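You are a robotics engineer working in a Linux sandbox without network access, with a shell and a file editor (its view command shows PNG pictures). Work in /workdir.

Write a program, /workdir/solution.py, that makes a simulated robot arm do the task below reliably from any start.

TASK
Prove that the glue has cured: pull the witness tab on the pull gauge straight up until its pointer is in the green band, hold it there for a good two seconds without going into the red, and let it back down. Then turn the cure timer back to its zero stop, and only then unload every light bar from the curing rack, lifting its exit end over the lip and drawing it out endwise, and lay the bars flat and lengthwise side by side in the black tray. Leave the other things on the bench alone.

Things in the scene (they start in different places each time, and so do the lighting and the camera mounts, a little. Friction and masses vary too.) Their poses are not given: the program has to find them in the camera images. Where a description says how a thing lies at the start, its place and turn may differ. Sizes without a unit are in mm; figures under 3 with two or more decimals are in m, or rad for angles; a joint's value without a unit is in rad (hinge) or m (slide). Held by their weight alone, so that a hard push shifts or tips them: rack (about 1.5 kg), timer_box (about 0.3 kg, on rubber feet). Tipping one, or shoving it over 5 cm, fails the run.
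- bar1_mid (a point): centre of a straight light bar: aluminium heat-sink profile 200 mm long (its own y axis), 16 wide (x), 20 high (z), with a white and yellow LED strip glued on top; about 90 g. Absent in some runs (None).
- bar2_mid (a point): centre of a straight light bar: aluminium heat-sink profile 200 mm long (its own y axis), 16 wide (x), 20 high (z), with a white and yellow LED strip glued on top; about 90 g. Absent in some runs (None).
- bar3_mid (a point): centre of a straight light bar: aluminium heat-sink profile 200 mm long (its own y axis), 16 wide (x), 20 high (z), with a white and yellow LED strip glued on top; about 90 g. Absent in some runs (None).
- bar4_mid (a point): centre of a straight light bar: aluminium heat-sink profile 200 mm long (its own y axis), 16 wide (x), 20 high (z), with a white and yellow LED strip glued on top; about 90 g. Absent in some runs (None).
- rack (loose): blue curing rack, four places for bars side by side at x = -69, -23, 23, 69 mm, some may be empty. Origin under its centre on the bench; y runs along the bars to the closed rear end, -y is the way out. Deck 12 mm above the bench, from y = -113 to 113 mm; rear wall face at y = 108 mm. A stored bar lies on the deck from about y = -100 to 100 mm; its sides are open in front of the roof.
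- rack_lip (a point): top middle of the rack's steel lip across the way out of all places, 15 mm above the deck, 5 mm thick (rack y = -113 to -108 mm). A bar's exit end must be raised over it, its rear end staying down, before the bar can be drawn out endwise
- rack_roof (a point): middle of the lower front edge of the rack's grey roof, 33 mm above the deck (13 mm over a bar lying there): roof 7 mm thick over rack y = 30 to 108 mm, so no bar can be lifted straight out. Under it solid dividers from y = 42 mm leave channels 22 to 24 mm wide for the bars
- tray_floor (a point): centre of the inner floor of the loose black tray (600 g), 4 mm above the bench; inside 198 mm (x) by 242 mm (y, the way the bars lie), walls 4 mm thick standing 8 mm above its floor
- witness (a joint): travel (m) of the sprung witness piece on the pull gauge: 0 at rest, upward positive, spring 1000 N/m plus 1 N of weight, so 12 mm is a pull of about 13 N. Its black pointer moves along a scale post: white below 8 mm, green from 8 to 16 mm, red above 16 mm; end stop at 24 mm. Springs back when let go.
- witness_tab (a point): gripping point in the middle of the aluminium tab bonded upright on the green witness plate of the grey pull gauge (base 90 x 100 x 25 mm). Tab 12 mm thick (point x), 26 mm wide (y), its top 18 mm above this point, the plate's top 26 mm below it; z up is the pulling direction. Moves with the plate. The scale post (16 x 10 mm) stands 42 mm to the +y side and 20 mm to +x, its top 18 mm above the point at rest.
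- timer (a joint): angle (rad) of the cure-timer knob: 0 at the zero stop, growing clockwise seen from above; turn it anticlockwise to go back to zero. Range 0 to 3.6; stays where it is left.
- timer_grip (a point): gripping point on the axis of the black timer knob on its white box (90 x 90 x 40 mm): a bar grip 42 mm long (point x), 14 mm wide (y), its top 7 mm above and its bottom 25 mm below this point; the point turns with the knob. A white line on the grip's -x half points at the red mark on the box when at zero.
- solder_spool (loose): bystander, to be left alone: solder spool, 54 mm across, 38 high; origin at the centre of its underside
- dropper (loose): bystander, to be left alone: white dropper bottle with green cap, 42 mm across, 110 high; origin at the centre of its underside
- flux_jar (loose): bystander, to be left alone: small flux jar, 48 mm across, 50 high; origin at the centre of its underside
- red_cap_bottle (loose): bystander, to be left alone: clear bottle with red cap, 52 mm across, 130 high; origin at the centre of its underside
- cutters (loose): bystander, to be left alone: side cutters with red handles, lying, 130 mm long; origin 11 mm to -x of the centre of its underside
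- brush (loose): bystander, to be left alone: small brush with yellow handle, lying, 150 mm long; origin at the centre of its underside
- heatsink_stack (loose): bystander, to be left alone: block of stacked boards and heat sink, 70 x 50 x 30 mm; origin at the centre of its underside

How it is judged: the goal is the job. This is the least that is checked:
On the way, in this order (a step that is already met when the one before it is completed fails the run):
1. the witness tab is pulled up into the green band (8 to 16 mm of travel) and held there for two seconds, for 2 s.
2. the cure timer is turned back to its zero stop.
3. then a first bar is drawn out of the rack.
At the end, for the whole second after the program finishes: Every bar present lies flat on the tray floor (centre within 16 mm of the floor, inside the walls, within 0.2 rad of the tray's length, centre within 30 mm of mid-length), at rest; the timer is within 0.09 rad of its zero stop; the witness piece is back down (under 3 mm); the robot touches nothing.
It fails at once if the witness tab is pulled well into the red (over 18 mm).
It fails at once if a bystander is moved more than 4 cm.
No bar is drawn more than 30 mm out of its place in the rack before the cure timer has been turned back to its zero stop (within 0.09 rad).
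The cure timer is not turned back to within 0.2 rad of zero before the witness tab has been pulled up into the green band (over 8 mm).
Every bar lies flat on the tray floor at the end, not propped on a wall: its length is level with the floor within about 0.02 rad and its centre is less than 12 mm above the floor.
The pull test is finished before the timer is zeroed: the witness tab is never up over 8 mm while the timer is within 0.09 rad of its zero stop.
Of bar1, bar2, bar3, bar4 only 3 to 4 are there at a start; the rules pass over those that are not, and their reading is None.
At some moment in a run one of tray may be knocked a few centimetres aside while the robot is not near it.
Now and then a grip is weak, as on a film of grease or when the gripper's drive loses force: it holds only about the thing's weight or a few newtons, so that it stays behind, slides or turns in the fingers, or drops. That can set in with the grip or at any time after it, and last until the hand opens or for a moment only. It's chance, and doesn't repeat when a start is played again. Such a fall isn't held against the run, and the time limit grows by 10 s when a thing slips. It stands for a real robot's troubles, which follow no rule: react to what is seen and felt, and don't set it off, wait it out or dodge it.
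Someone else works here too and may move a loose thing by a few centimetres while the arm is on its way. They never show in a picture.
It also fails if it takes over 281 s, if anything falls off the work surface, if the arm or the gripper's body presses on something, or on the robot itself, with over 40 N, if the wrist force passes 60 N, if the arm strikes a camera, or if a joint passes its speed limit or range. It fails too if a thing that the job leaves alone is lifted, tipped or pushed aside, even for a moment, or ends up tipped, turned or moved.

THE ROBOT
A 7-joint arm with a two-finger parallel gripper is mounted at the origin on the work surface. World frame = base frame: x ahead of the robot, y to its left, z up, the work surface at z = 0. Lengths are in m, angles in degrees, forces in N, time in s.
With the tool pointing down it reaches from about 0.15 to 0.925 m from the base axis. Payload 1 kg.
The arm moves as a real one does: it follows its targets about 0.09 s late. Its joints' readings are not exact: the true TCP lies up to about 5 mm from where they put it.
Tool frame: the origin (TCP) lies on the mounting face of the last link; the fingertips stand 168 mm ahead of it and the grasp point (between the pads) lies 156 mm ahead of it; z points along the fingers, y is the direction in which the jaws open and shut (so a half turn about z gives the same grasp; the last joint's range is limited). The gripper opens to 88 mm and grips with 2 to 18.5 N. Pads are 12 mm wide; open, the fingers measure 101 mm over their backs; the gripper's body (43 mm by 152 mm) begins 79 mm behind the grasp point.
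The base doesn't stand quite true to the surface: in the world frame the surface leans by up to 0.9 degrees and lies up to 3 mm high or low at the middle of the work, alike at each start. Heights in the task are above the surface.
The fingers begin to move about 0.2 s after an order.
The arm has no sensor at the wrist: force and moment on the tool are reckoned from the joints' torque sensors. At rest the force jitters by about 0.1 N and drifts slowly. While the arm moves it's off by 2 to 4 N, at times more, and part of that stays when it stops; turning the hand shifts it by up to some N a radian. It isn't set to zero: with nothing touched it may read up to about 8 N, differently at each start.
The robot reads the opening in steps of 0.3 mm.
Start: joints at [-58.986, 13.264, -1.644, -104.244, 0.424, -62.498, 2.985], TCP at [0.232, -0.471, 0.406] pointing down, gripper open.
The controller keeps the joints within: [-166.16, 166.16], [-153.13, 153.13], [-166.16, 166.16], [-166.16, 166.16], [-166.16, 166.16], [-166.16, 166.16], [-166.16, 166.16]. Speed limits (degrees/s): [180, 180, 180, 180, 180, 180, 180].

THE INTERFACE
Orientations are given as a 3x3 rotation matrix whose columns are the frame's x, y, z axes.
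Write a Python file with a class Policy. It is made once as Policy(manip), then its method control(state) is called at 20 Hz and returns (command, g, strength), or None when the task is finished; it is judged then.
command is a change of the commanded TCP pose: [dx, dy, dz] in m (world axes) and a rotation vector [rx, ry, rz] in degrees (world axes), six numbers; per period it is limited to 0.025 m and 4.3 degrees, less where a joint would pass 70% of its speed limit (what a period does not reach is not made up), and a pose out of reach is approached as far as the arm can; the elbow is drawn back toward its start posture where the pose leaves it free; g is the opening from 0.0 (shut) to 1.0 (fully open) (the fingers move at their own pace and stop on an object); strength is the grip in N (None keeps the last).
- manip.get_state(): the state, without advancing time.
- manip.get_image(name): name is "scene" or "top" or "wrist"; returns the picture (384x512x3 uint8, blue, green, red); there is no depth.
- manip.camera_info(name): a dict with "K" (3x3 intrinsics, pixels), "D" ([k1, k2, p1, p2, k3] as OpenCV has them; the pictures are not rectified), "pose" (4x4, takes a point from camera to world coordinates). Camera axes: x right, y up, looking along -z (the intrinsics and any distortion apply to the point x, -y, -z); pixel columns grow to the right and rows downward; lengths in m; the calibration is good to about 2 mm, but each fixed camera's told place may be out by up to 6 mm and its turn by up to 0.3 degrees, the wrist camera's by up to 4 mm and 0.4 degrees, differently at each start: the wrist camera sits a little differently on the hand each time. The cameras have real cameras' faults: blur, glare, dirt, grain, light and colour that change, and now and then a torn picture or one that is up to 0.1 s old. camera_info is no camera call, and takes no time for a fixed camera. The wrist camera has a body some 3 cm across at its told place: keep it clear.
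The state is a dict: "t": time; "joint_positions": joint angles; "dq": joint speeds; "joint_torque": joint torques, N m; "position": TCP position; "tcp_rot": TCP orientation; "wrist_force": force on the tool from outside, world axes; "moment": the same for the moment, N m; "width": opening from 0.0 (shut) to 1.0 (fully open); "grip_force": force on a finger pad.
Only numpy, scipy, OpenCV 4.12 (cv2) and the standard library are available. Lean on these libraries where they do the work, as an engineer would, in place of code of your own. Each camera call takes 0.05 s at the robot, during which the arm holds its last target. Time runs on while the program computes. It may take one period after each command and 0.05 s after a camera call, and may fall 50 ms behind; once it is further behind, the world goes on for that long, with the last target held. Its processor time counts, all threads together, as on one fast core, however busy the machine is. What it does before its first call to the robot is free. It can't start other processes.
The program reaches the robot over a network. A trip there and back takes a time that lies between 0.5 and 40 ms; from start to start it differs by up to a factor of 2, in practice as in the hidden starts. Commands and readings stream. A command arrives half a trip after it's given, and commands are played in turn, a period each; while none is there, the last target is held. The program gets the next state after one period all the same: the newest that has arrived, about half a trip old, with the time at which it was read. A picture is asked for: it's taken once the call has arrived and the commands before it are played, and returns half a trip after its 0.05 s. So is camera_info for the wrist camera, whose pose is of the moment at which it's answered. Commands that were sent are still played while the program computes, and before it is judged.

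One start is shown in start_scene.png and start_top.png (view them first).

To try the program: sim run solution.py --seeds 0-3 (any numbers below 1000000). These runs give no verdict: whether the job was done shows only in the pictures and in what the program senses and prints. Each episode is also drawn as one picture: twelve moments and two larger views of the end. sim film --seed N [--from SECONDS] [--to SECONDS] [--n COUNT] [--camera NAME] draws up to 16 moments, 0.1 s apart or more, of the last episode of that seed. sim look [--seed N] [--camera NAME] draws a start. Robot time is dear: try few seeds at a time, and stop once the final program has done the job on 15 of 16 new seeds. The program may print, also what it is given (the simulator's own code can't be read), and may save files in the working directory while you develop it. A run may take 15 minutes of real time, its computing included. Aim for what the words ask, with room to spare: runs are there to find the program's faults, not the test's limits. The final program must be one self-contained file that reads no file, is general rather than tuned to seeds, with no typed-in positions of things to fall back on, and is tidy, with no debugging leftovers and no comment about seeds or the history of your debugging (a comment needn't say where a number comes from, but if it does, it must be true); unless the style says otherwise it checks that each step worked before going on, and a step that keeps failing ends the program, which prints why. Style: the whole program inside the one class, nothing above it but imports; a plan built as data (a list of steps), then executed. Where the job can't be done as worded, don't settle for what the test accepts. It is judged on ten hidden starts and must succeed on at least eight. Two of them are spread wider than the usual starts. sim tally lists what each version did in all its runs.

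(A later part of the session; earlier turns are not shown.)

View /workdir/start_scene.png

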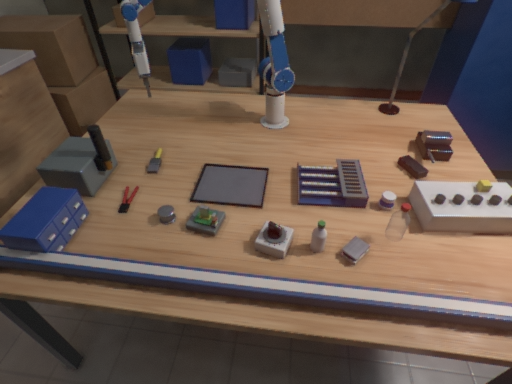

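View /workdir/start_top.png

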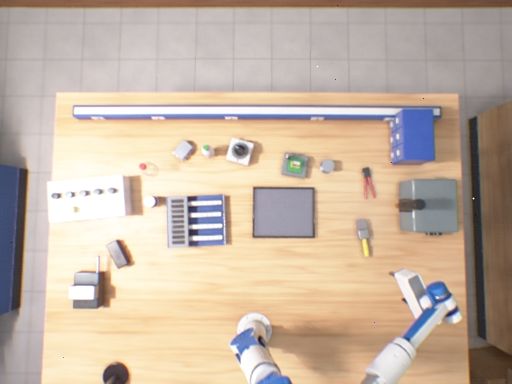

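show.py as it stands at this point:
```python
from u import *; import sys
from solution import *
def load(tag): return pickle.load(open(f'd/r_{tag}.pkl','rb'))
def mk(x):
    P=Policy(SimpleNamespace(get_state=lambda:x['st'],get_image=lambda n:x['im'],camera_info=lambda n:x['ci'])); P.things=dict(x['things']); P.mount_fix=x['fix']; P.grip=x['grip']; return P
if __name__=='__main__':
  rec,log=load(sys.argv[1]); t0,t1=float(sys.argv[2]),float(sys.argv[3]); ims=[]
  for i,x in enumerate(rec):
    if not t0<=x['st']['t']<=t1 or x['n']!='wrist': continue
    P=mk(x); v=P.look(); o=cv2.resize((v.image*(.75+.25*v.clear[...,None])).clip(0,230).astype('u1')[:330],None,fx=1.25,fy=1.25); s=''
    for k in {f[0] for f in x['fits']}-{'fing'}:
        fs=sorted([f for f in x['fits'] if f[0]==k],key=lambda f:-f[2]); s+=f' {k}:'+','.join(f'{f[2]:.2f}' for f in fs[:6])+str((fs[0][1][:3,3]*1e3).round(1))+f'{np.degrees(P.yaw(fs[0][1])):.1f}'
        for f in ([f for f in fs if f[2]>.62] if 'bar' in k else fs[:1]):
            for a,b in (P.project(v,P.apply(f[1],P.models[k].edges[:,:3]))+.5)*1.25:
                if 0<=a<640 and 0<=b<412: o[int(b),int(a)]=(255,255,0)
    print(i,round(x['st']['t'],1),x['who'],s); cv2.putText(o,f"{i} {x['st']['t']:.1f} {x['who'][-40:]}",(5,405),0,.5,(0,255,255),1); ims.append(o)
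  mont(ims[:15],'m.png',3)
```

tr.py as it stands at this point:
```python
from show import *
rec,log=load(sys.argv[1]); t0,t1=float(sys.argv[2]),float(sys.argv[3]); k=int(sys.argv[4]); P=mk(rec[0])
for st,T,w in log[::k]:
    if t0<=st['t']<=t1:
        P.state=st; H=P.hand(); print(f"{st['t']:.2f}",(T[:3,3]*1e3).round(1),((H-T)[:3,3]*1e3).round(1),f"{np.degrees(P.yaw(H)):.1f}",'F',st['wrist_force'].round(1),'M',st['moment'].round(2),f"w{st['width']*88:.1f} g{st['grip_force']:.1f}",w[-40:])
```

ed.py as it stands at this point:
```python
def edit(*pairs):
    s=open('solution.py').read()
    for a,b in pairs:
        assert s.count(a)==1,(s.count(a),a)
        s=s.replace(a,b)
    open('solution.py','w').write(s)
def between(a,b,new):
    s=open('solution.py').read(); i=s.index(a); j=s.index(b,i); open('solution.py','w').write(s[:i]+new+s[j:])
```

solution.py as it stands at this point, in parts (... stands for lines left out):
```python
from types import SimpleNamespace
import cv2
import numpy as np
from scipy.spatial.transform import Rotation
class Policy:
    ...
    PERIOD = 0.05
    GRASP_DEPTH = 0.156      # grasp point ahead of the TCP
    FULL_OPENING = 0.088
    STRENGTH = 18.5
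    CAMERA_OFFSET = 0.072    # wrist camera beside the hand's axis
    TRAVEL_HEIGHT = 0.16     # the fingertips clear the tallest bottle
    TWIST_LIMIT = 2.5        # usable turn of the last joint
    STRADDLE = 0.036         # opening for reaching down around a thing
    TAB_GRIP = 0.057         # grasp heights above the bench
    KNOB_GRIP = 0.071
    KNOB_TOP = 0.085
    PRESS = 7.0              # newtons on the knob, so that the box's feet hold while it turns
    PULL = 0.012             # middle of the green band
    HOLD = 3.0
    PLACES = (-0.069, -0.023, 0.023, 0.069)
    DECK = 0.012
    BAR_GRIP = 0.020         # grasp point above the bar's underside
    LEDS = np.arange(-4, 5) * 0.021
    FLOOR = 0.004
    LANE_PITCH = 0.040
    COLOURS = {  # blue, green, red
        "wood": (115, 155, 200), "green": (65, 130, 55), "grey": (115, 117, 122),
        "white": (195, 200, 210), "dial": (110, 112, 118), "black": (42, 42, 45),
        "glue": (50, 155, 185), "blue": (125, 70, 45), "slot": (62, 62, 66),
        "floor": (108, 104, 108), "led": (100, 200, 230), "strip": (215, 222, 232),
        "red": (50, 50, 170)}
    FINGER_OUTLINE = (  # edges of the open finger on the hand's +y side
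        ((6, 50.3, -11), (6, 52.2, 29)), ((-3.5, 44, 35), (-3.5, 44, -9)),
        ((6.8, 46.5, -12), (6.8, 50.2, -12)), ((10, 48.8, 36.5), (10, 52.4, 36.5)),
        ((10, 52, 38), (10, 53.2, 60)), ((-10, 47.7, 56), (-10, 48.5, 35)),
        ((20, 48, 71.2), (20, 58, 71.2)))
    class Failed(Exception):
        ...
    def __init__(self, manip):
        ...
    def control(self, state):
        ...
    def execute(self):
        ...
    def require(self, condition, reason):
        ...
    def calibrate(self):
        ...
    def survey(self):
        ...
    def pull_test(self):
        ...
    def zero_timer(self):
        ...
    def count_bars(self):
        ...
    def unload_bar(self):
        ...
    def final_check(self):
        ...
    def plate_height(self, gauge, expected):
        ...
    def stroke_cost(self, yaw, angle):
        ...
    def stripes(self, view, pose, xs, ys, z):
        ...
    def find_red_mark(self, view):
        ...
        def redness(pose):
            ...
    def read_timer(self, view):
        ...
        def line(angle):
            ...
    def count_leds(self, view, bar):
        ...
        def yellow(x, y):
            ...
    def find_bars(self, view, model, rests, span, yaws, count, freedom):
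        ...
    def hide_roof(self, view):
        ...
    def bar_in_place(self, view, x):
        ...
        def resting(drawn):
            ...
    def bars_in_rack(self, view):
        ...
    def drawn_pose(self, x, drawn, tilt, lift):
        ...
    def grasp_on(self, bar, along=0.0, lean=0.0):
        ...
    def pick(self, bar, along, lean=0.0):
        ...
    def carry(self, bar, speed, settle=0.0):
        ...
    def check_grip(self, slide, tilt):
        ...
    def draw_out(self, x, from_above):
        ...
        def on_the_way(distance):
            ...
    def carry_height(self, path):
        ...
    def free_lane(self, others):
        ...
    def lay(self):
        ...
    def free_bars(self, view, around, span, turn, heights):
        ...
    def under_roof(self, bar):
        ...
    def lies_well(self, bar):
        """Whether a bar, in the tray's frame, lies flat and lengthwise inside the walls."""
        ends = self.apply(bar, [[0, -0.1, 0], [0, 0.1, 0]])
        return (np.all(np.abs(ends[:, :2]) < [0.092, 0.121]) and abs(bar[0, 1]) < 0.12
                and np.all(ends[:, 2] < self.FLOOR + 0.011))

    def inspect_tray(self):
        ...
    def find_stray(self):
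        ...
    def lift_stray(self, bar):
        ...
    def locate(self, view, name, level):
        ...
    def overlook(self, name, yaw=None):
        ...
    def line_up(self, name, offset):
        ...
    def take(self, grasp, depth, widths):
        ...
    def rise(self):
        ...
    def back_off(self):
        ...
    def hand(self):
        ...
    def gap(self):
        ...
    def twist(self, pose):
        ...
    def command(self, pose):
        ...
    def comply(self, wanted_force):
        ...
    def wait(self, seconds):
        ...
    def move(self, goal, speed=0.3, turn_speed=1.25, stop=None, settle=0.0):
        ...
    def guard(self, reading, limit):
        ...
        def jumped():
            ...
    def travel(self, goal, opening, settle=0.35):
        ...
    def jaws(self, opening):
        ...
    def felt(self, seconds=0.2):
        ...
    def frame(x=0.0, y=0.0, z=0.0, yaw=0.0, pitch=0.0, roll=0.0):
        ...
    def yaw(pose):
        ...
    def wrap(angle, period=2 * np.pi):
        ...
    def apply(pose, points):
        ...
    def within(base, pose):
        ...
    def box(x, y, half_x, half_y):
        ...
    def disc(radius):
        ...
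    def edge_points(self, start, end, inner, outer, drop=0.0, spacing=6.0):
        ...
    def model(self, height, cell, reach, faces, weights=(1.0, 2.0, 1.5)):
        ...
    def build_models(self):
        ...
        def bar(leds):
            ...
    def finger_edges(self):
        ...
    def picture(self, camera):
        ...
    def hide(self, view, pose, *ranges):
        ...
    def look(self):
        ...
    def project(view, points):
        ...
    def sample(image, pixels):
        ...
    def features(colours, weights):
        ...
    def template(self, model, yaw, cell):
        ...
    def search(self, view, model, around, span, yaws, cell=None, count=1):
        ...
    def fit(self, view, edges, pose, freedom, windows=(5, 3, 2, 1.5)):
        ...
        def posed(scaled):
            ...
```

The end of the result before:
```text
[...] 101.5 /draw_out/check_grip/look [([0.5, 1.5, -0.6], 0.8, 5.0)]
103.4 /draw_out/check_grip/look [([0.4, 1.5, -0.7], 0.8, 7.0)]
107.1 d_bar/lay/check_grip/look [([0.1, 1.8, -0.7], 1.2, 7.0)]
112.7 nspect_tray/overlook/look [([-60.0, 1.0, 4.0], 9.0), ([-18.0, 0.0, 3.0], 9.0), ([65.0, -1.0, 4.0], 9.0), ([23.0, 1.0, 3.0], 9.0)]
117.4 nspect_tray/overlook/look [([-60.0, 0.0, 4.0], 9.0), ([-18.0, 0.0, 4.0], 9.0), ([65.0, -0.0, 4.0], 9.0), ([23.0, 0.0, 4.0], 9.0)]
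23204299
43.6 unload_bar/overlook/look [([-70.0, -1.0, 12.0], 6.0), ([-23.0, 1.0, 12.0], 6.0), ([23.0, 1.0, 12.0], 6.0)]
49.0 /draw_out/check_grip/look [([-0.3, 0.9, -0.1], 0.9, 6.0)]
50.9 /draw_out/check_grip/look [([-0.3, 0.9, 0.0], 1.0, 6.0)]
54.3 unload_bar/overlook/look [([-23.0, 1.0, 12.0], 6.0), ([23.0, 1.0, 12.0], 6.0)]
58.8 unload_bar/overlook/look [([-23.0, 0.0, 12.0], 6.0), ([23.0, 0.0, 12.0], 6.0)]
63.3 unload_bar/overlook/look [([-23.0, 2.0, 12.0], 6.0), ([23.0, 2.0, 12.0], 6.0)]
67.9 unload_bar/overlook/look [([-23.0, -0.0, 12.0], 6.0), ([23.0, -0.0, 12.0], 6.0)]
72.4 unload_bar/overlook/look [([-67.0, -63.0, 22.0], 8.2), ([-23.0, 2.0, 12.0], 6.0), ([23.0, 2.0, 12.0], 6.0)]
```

```bash
cd /workdir; python3 show.py 23204858 36 80; python3 tr.py 23204858 49.5 59 4
```

View /workdir/m.png

```text
11 37.6 count_bars/overlook/look  tray:0.96,0.67,0.66[ 543.  -238.8    0.2]-2.9
12 38.6 count_bars/overlook/look  tray:0.94,0.55,0.52[ 542.6 -238.8    0.4]-3.0
13 41.2 count_bars/overlook/look  bar end:1.00,1.00,1.00,1.00,1.00,0.97[541.  282.8  14. ]-2.4 rack:0.98,0.67,0.66[564.1 280.    1.9]-2.3
14 42.2 unload_bar/overlook/look  bar end:1.00,1.00,1.00,1.00,0.97,0.97[540.7 282.9  14. ]-2.2 rack:0.96,0.70,0.66[563.7 280.1   2. ]-2.4
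15 44.0 unload_bar/draw_out/look  bar end:1.00,1.00[631.2 276.9  14.1]-2.1
16 47.7 unload_bar/draw_out/check_grip/look  bar end:1.00,1.00[631.7 278.1  28.2]-2.4
17 49.6 unload_bar/draw_out/check_grip/look  bar end:1.00,0.97[628.1 189.1  32.5]-2.5
18 54.1 unload_bar/lay/check_grip/look  bar end:0.95,0.88[ 603.5 -240.9  101.6]-2.9 tray:0.92,0.91,0.87,0.53[ 542.1 -240.6    0.2]-3.1
19 59.8 unload_bar/inspect_tray/overlook/look  tray:0.97,0.64,0.63[ 543.  -239.3    0.7]-3.0 bar:1.00,1.00,1.00,1.00,0.89,0.78[ 604.7 -222.9    3.5]-3.4
20 62.5 unload_bar/overlook/look  bar end:1.00,1.00,1.00,1.00,0.30,0.30[541.  282.9  13.9]-2.5 rack:0.97,0.72,0.39[564.2 280.1   1.9]-2.2
21 64.2 unload_bar/draw_out/look  bar end:1.00,0.95[585.3 276.8  13.9]-2.4
22 67.9 unload_bar/draw_out/check_grip/look  bar end:1.00,1.00[585.6 278.2  28.4]-2.1
23 69.7 unload_bar/draw_out/check_grip/look  bar end:1.00,0.95[582.5 192.2  32.5]-2.1
24 73.7 unload_bar/lay/check_grip/look  bar end:1.00,1.00,1.00,1.00,1.00,1.00[ 563.5 -239.7   50.2]-2.8 tray:0.89,0.89,0.62,0.57[ 541.8 -238.9    0.4]-2.8
25 78.9 unload_bar/inspect_tray/overlook/look  tray:0.92,0.64,0.60[ 543.  -239.7    0.4]-2.9 bar:1.00,1.00,1.00,1.00,1.00,1.00[ 562.8 -239.8    3.7]-2.5
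49.59 [627.5 192.3  54. ] [ 0.2 -0.8 -1.4] -92.4 F [ 0.3 -2.2 -2.3] M [-0.67  0.18 -0.36] w16.0 g18.2 unload_bar/draw_out/carry/move
49.86 [627.4 189.   69.6] [  0.2   1.3 -11. ] -92.4 F [ 0.4 -3.2 -2.6] M [-1.05  0.11 -0.57] w16.0 g18.2 unload_bar/draw_out/carry/move
50.06 [627.2 185.8  85.1] [ 0.6  1.2 -9.6] -92.4 F [ 1.6 -3.6 -3.4] M [-1.26 -0.14 -0.71] w16.0 g18.2 unload_bar/draw_out/carry/move
50.26 [627.1 182.6 100.6] [  0.4   1.4 -10. ] -92.4 F [ 0.8 -3.6 -3.1] M [-1.31  0.08 -0.71] w16.0 g18.2 unload_bar/draw_out/carry/move
50.46 [627.  179.3 116.2] [  0.2   1.6 -10.1] -92.4 F [ 2.6 -2.  -3.3] M [-0.79 -0.42 -0.57] w16.0 g18.2 unload_bar/draw_out/carry/move
50.66 [626.7 172.6 122. ] [ 0.6  5.  -1. ] -92.4 F [ 1.4 -1.9 -4. ] M [-0.94  0.13 -0.47] w16.0 g18.2 unload_bar/draw_out/carry/move
50.86 [625.6 145.2 122. ] [ 0.4 21.1  0.1] -92.2 F [ 1.4 -1.7 -2.2] M [-0.78 -0.23 -0.52] w16.0 g18.2 unload_bar/draw_out/carry/move
51.06 [624.4 116.  122. ] [ 0.5 20.2  0. ] -92.3 F [ 2.1 -1.9 -2.4] M [-0.75 -0.5  -0.58] w16.0 g18.2 unload_bar/draw_out/carry/move
51.26 [623.1  86.8 122. ] [ 0.9 19.5  0.3] -92.4 F [ 1.3 -1.1 -2.7] M [-0.56 -0.12 -0.34] w16.0 g18.2 unload_bar/draw_out/carry/move
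51.46 [622.2  63.  122. ] [ 0.7 14.   0.4] -92.4 F [ 1.1 -0.9 -2.4] M [-0.37 -0.09 -0.23] w16.0 g18.2 unload_bar/draw_out/carry/move
51.66 [621.4  50.1 122. ] [0.7 9.2 0.4] -92.5 F [ 2.2 -0.7 -0.3] M [-0.23 -0.72 -0.37] w16.0 g18.2 unload_bar/lay/carry/move
51.86 [619.5  20.5 122. ] [ 1.5 21.4  0.3] -92.2 F [ 1.5 -0.7 -1. ] M [-0.37 -0.47 -0.37] w16.0 g18.2 unload_bar/lay/carry/move
52.06 [617.5  -9.  122. ] [ 1.4 19.5  0.4] -92.5 F [ 1.2 -1.1 -1.5] M [-0.38 -0.25 -0.28] w16.0 g18.2 unload_bar/lay/carry/move
52.26 [615.6 -38.6 122. ] [ 1.4 19.5  0.4] -92.5 F [ 1.8 -2.6 -1.6] M [-0.83 -0.46 -0.63] w16.0 g18.2 unload_bar/lay/carry/move
52.46 [613.7 -68.2 122. ] [ 1.3 19.6  0.4] -92.6 F [ 2.3 -2.2 -3.1] M [-0.94 -0.4  -0.67] w16.0 g18.2 unload_bar/lay/carry/move
52.66 [611.8 -97.8 122. ] [ 0.6 19.7  0.9] -92.6 F [ 0.8 -1.3 -1.6] M [-0.51 -0.15 -0.33] w16.0 g18.2 unload_bar/lay/carry/move
52.86 [ 609.9 -127.3  122. ] [ 1.2 19.8  0.8] -92.7 F [ 1.2 -1.4 -1.7] M [-0.51 -0.25 -0.37] w16.0 g18.2 unload_bar/lay/carry/move
53.06 [ 608.  -156.9  122. ] [ 1.3 19.7  0.5] -92.8 F [ 1.1 -1.4 -2.2] M [-0.51 -0.16 -0.33] w16.0 g18.2 unload_bar/lay/carry/move
53.26 [ 606.1 -186.5  122. ] [ 1.4 19.7  0.4] -92.8 F [ 1.1 -1.4 -0.9] M [-0.4  -0.34 -0.35] w16.0 g18.2 unload_bar/lay/carry/move
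53.46 [ 604.2 -216.1  122. ] [ 1.3 19.4  0.4] -92.9 F [ 1.  -2.6 -0.5] M [-0.72 -0.33 -0.5 ] w16.0 g18.2 unload_bar/lay/carry/move
53.66 [ 602.6 -240.1  122. ] [ 0.5 13.   0.5] -93.1 F [ 0.9 -1.9 -0.5] M [-0.49 -0.37 -0.41] w16.0 g18.2 unload_bar/lay/carry/move
53.86 [ 602.5 -241.9  122. ] [-0.5 -1.9  0.3] -93.1 F [ 1.1 -2.   0.1] M [-0.43 -0.52 -0.41] w16.0 g18.2 unload_bar/lay/carry/move/wait
54.06 [ 602.5 -241.5  120.5] [ 0.4 -0.6  1.6] -92.9 F [ 0.3 -3.3 -0.3] M [-0.97 -0.25 -0.63] w16.0 g18.2 unload_bar/lay/carry/move
54.47 [ 602.6 -236.8  103.7] [ 1.1 -4.5 14.7] -92.9 F [ 0.6 -3.6  1.1] M [-0.86 -0.41 -0.6 ] w16.0 g18.2 unload_bar/lay/carry/move
54.67 [ 602.8 -231.7   85.3] [-0.1 -3.9 13.1] -93.0 F [ 1.4 -3.8 -0.4] M [-1.09 -0.5  -0.79] w16.0 g18.2 unload_bar/lay/carry/move
54.87 [ 603.  -226.6   67. ] [-0.1 -4.1 12.9] -93.0 F [ 1.2 -3.5  0.1] M [-0.94 -0.57 -0.73] w16.0 g18.2 unload_bar/lay/carry/move
55.07 [ 603.  -224.    57.1] [-0.2 -1.7  4.9] -93.1 F [ 1.8 -4.3 -1. ] M [-1.32 -0.56 -0.96] w16.0 g18.2 unload_bar/lay/carry/move
55.27 [ 603.  -224.    51.1] [ 0.4 -0.2  4.6] -93.1 F [ 1.6 -4.7 -0.1] M [-1.29 -0.62 -0.94] w16.0 g18.2 unload_bar/lay/carry/move
55.47 [ 603.  -224.    45.1] [ 0.2 -0.4  4.7] -93.1 F [ 0.5 -3.5  0.5] M [-0.89 -0.46 -0.66] w16.0 g18.2 unload_bar/lay/carry/move
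55.67 [ 603.  -224.    39.1] [ 0.1 -0.5  4.5] -93.1 F [ 1.3 -3.4  0.7] M [-0.85 -0.7  -0.73] w16.0 g18.2 unload_bar/lay/carry/move
55.87 [ 603.  -224.    33.1] [ 0.1 -0.5  4.5] -93.1 F [ 0.7 -2.9  0.4] M [-0.79 -0.44 -0.61] w16.0 g18.2 unload_bar/lay/carry/move
56.07 [ 603.  -224.    30.3] [-0.  -0.4  1.5] -93.1 F [ 1.9 -3.5 -0.3] M [-0.93 -0.68 -0.77] w16.0 g18.2 unload_bar/lay/move
56.27 [ 603.  -224.    28.9] [ 0.1 -0.5  1.4] -93.1 F [ 1.1 -4.   0.1] M [-1.14 -0.46 -0.81] w16.0 g18.2 unload_bar/lay/move
56.47 [ 603.  -224.    27.5] [ 0.1 -0.5  1.4] -93.1 F [ 1.2 -3.7  0.8] M [-0.93 -0.71 -0.79] w16.0 g18.2 unload_bar/lay/move
56.67 [ 603.  -224.    26.1] [ 0.1 -0.5  1.4] -93.1 F [ 1.3 -4.4  0.7] M [-1.15 -0.69 -0.9 ] w16.0 g18.2 unload_bar/lay/move
56.87 [ 603.  -224.    24.8] [ 0.1 -0.5  1.3] -93.1 F [ 1.5 -4.3  0.5] M [-1.15 -0.71 -0.91] w16.0 g18.2 unload_bar/lay/move
57.07 [ 603.  -224.    23.4] [ 0.2 -0.5  1.5] -93.1 F [ 2.  -3.6  0.9] M [-1.01 -0.8  -0.84] w16.0 g18.2 unload_bar/lay/move
57.27 [ 603.  -224.    22.8] [ 0.3 -0.5  0.9] -93.1 F [ 1.5 -3.   3.2] M [-0.85 -0.67 -0.72] w16.0 g18.2 unload_bar/lay/jaws/wait
57.47 [ 603.  -224.    22.8] [ 0.5 -0.6  0.7] -93.1 F [ 1.7 -3.4  1.3] M [-0.86 -0.76 -0.75] w18.9 g0.0 unload_bar/lay/jaws/wait
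57.67 [ 603.  -224.    22.8] [-0.  -0.6  0.2] -93.1 F [ 1.7 -2.6  1.7] M [-0.63 -0.83 -0.67] w26.9 g0.0 unload_bar/lay/jaws/wait
57.87 [ 603.  -224.    34.3] [ -0.3  -0.4 -11.2] -93.1 F [ 2.  -3.2  1.5] M [-0.76 -0.92 -0.77] w27.2 g0.0 unload_bar/lay/move
58.07 [ 603.  -224.    57.1] [ -1.6  -0.  -17.4] -93.1 F [-0.5 -3.8 -3.2] M [-1.48  0.62 -0.6 ] w27.2 g0.0 unload_bar/lay/move
58.27 [ 603.  -224.    68.6] [ 0.4 -0.8 -6.5] -93.1 F [ 0.9 -3.2 -2.2] M [-1.24  0.12 -0.67] w27.2 g0.0 unload_bar/lay/rise/move
58.47 [ 603.  -224.   101.4] [ -0.9  -0.  -25.5] -93.1 F [ 1.2 -3.2 -3.6] M [-1.38  0.14 -0.73] w27.2 g0.0 unload_bar/lay/rise/move
58.67 [ 603.  -224.   134.2] [  0.1  -0.5 -20.5] -93.1 F [ 1.2 -4.5 -2.1] M [-1.63  0.02 -0.92] w27.2 g0.0 unload_bar/lay/rise/move
58.87 [ 599.4 -221.5  142.2] [ 4.4 -3.2 -2.5] -93.1 F [ 0.4 -4.  -1.7] M [-1.48  0.3  -0.71] w27.2 g0.0 ad_bar/inspect_tray/overlook/travel/move
```

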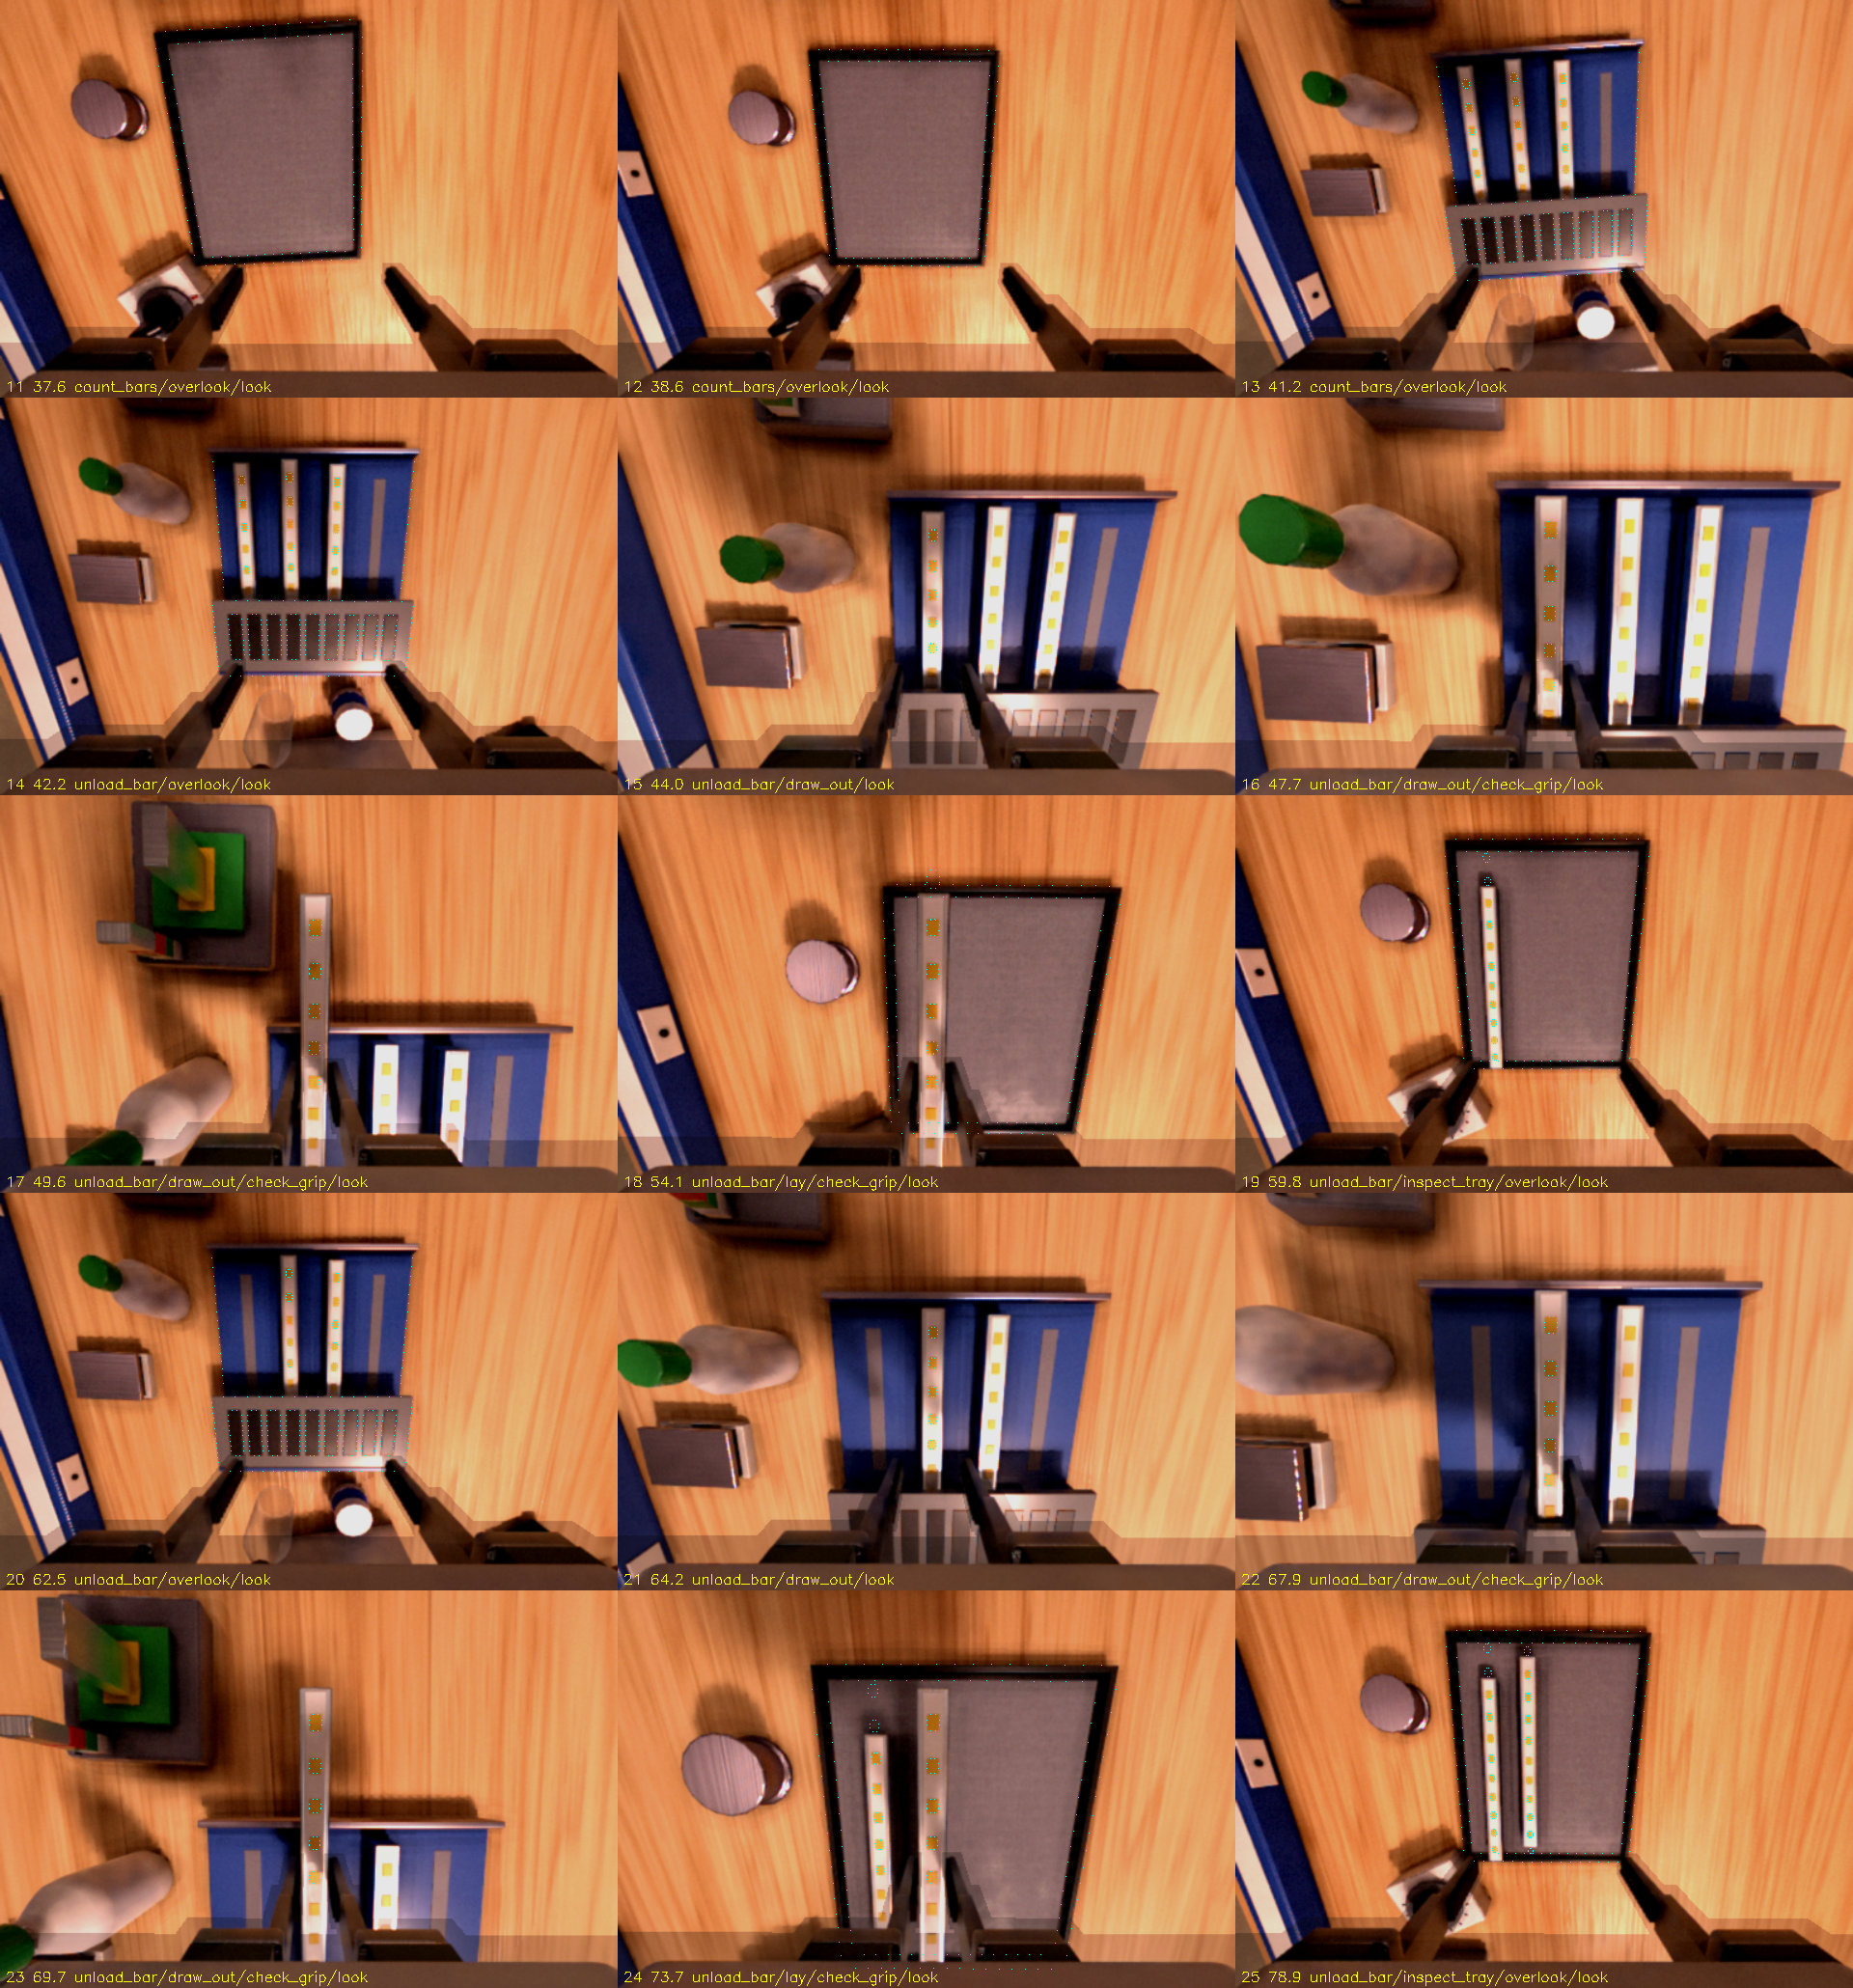

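```bash
cd /workdir; python3 - <<'E'
from ed import *
edit(("[0.092, 0.121]","[0.088, 0.116]"))
E
cat > inj1.txt <<'E'

_P=Policy
class Policy(_P):
    todo=None; left=0
    def control(s,st):
        r=super().control(st)
        if s.todo is None: s.todo={0:-.04,1:-.26,2:-.15,3:-.31}
        if r is not None and s.grip is not None and len(s.laid) in s.todo:
            y=s.within(s.things['rack'],s.target@s.grip)[1,3]
            if y<s.todo[len(s.laid)]+.015: del s.todo[len(s.laid)]; s.left=3; print(st['t'],'INJECT drop',round(y,3))
        if s.left and r is not None: s.left-=1; return r[0],.32,r[2]
        return r
E
python3 mkdev.py inj1.txt; time sim run dev.py --seeds 0,5
```

```text
seed 0: ran (162.52 s, 7.15 s of it while the program computed)
  peaks (forces smoothed over 0.04 s; joint_speed as a share of its limit): {'wrist_N': 17.33, 'joint_speed': 0.41}; upsets: ['tray knocked at 48.3 s']
  printed:
    18.1 s: held the tab at 11.6 mm, 15.6 N.
    35.0 s: the timer reads -0.021 rad.
    45.7167 INJECT drop -0.027
    47.0 s: unload bar 1, attempt 1: the bar slipped in the fingers (15 mm, 0.07 rad)
    76.4 INJECT drop -0.247
    77.0 s: unload bar 2, attempt 1: the bar dropped
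    105.7333 INJECT drop -0.139
    106.3 s: unload bar 3, attempt 1: the bar dropped
    137.275 INJECT drop -0.298
    137.8 s: unload bar 4, attempt 1: the bar dropped
    160.9 s: done, 4 bars are in the tray.
    tag 23718400
seed 5: ran (152.66 s, 23.01 s of it while the program computed)
  peaks (forces smoothed over 0.04 s; joint_speed as a share of its limit): {'wrist_N': 14.79, 'joint_speed': 0.36}; upsets: ['tray knocked at 22.8 s']
  printed:
    18.4 s: held the tab at 12.4 mm, 15.7 N.
    34.9 s: the timer reads -0.009 rad.
    48.275 INJECT drop -0.028
    49.6 s: unload bar 1, attempt 1: the bar slipped in the fingers (15 mm, 0.07 rad)
    55.3 s: unload bar 1, attempt 2: the bar is no longer where it was
    85.8 INJECT drop -0.249
    86.3 s: unload bar 2, attempt 1: the bar dropped
    98.6 s: unload bar 2, attempt 2: a bar is missing
    111.5 s: unload bar 2, attempt 3: a bar is missing
    124.5 s: unload bar 2, attempt 4: a bar is missing
    137.2 s: unload bar 2, attempt 5: a bar is missing
    150.0 s: unload bar 2, attempt 6: a bar is missing
    Giving up: 'unload bar 2' failed 6 times.
    tag 23718240
seed 0 drawn, picture: /workdir/pics/film_18_0.png
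seed 5 drawn, picture: /workdir/pics/film_18_5.png
2 run

real	8m14.149s
user	0m0.067s
sys	0m0.017s
```

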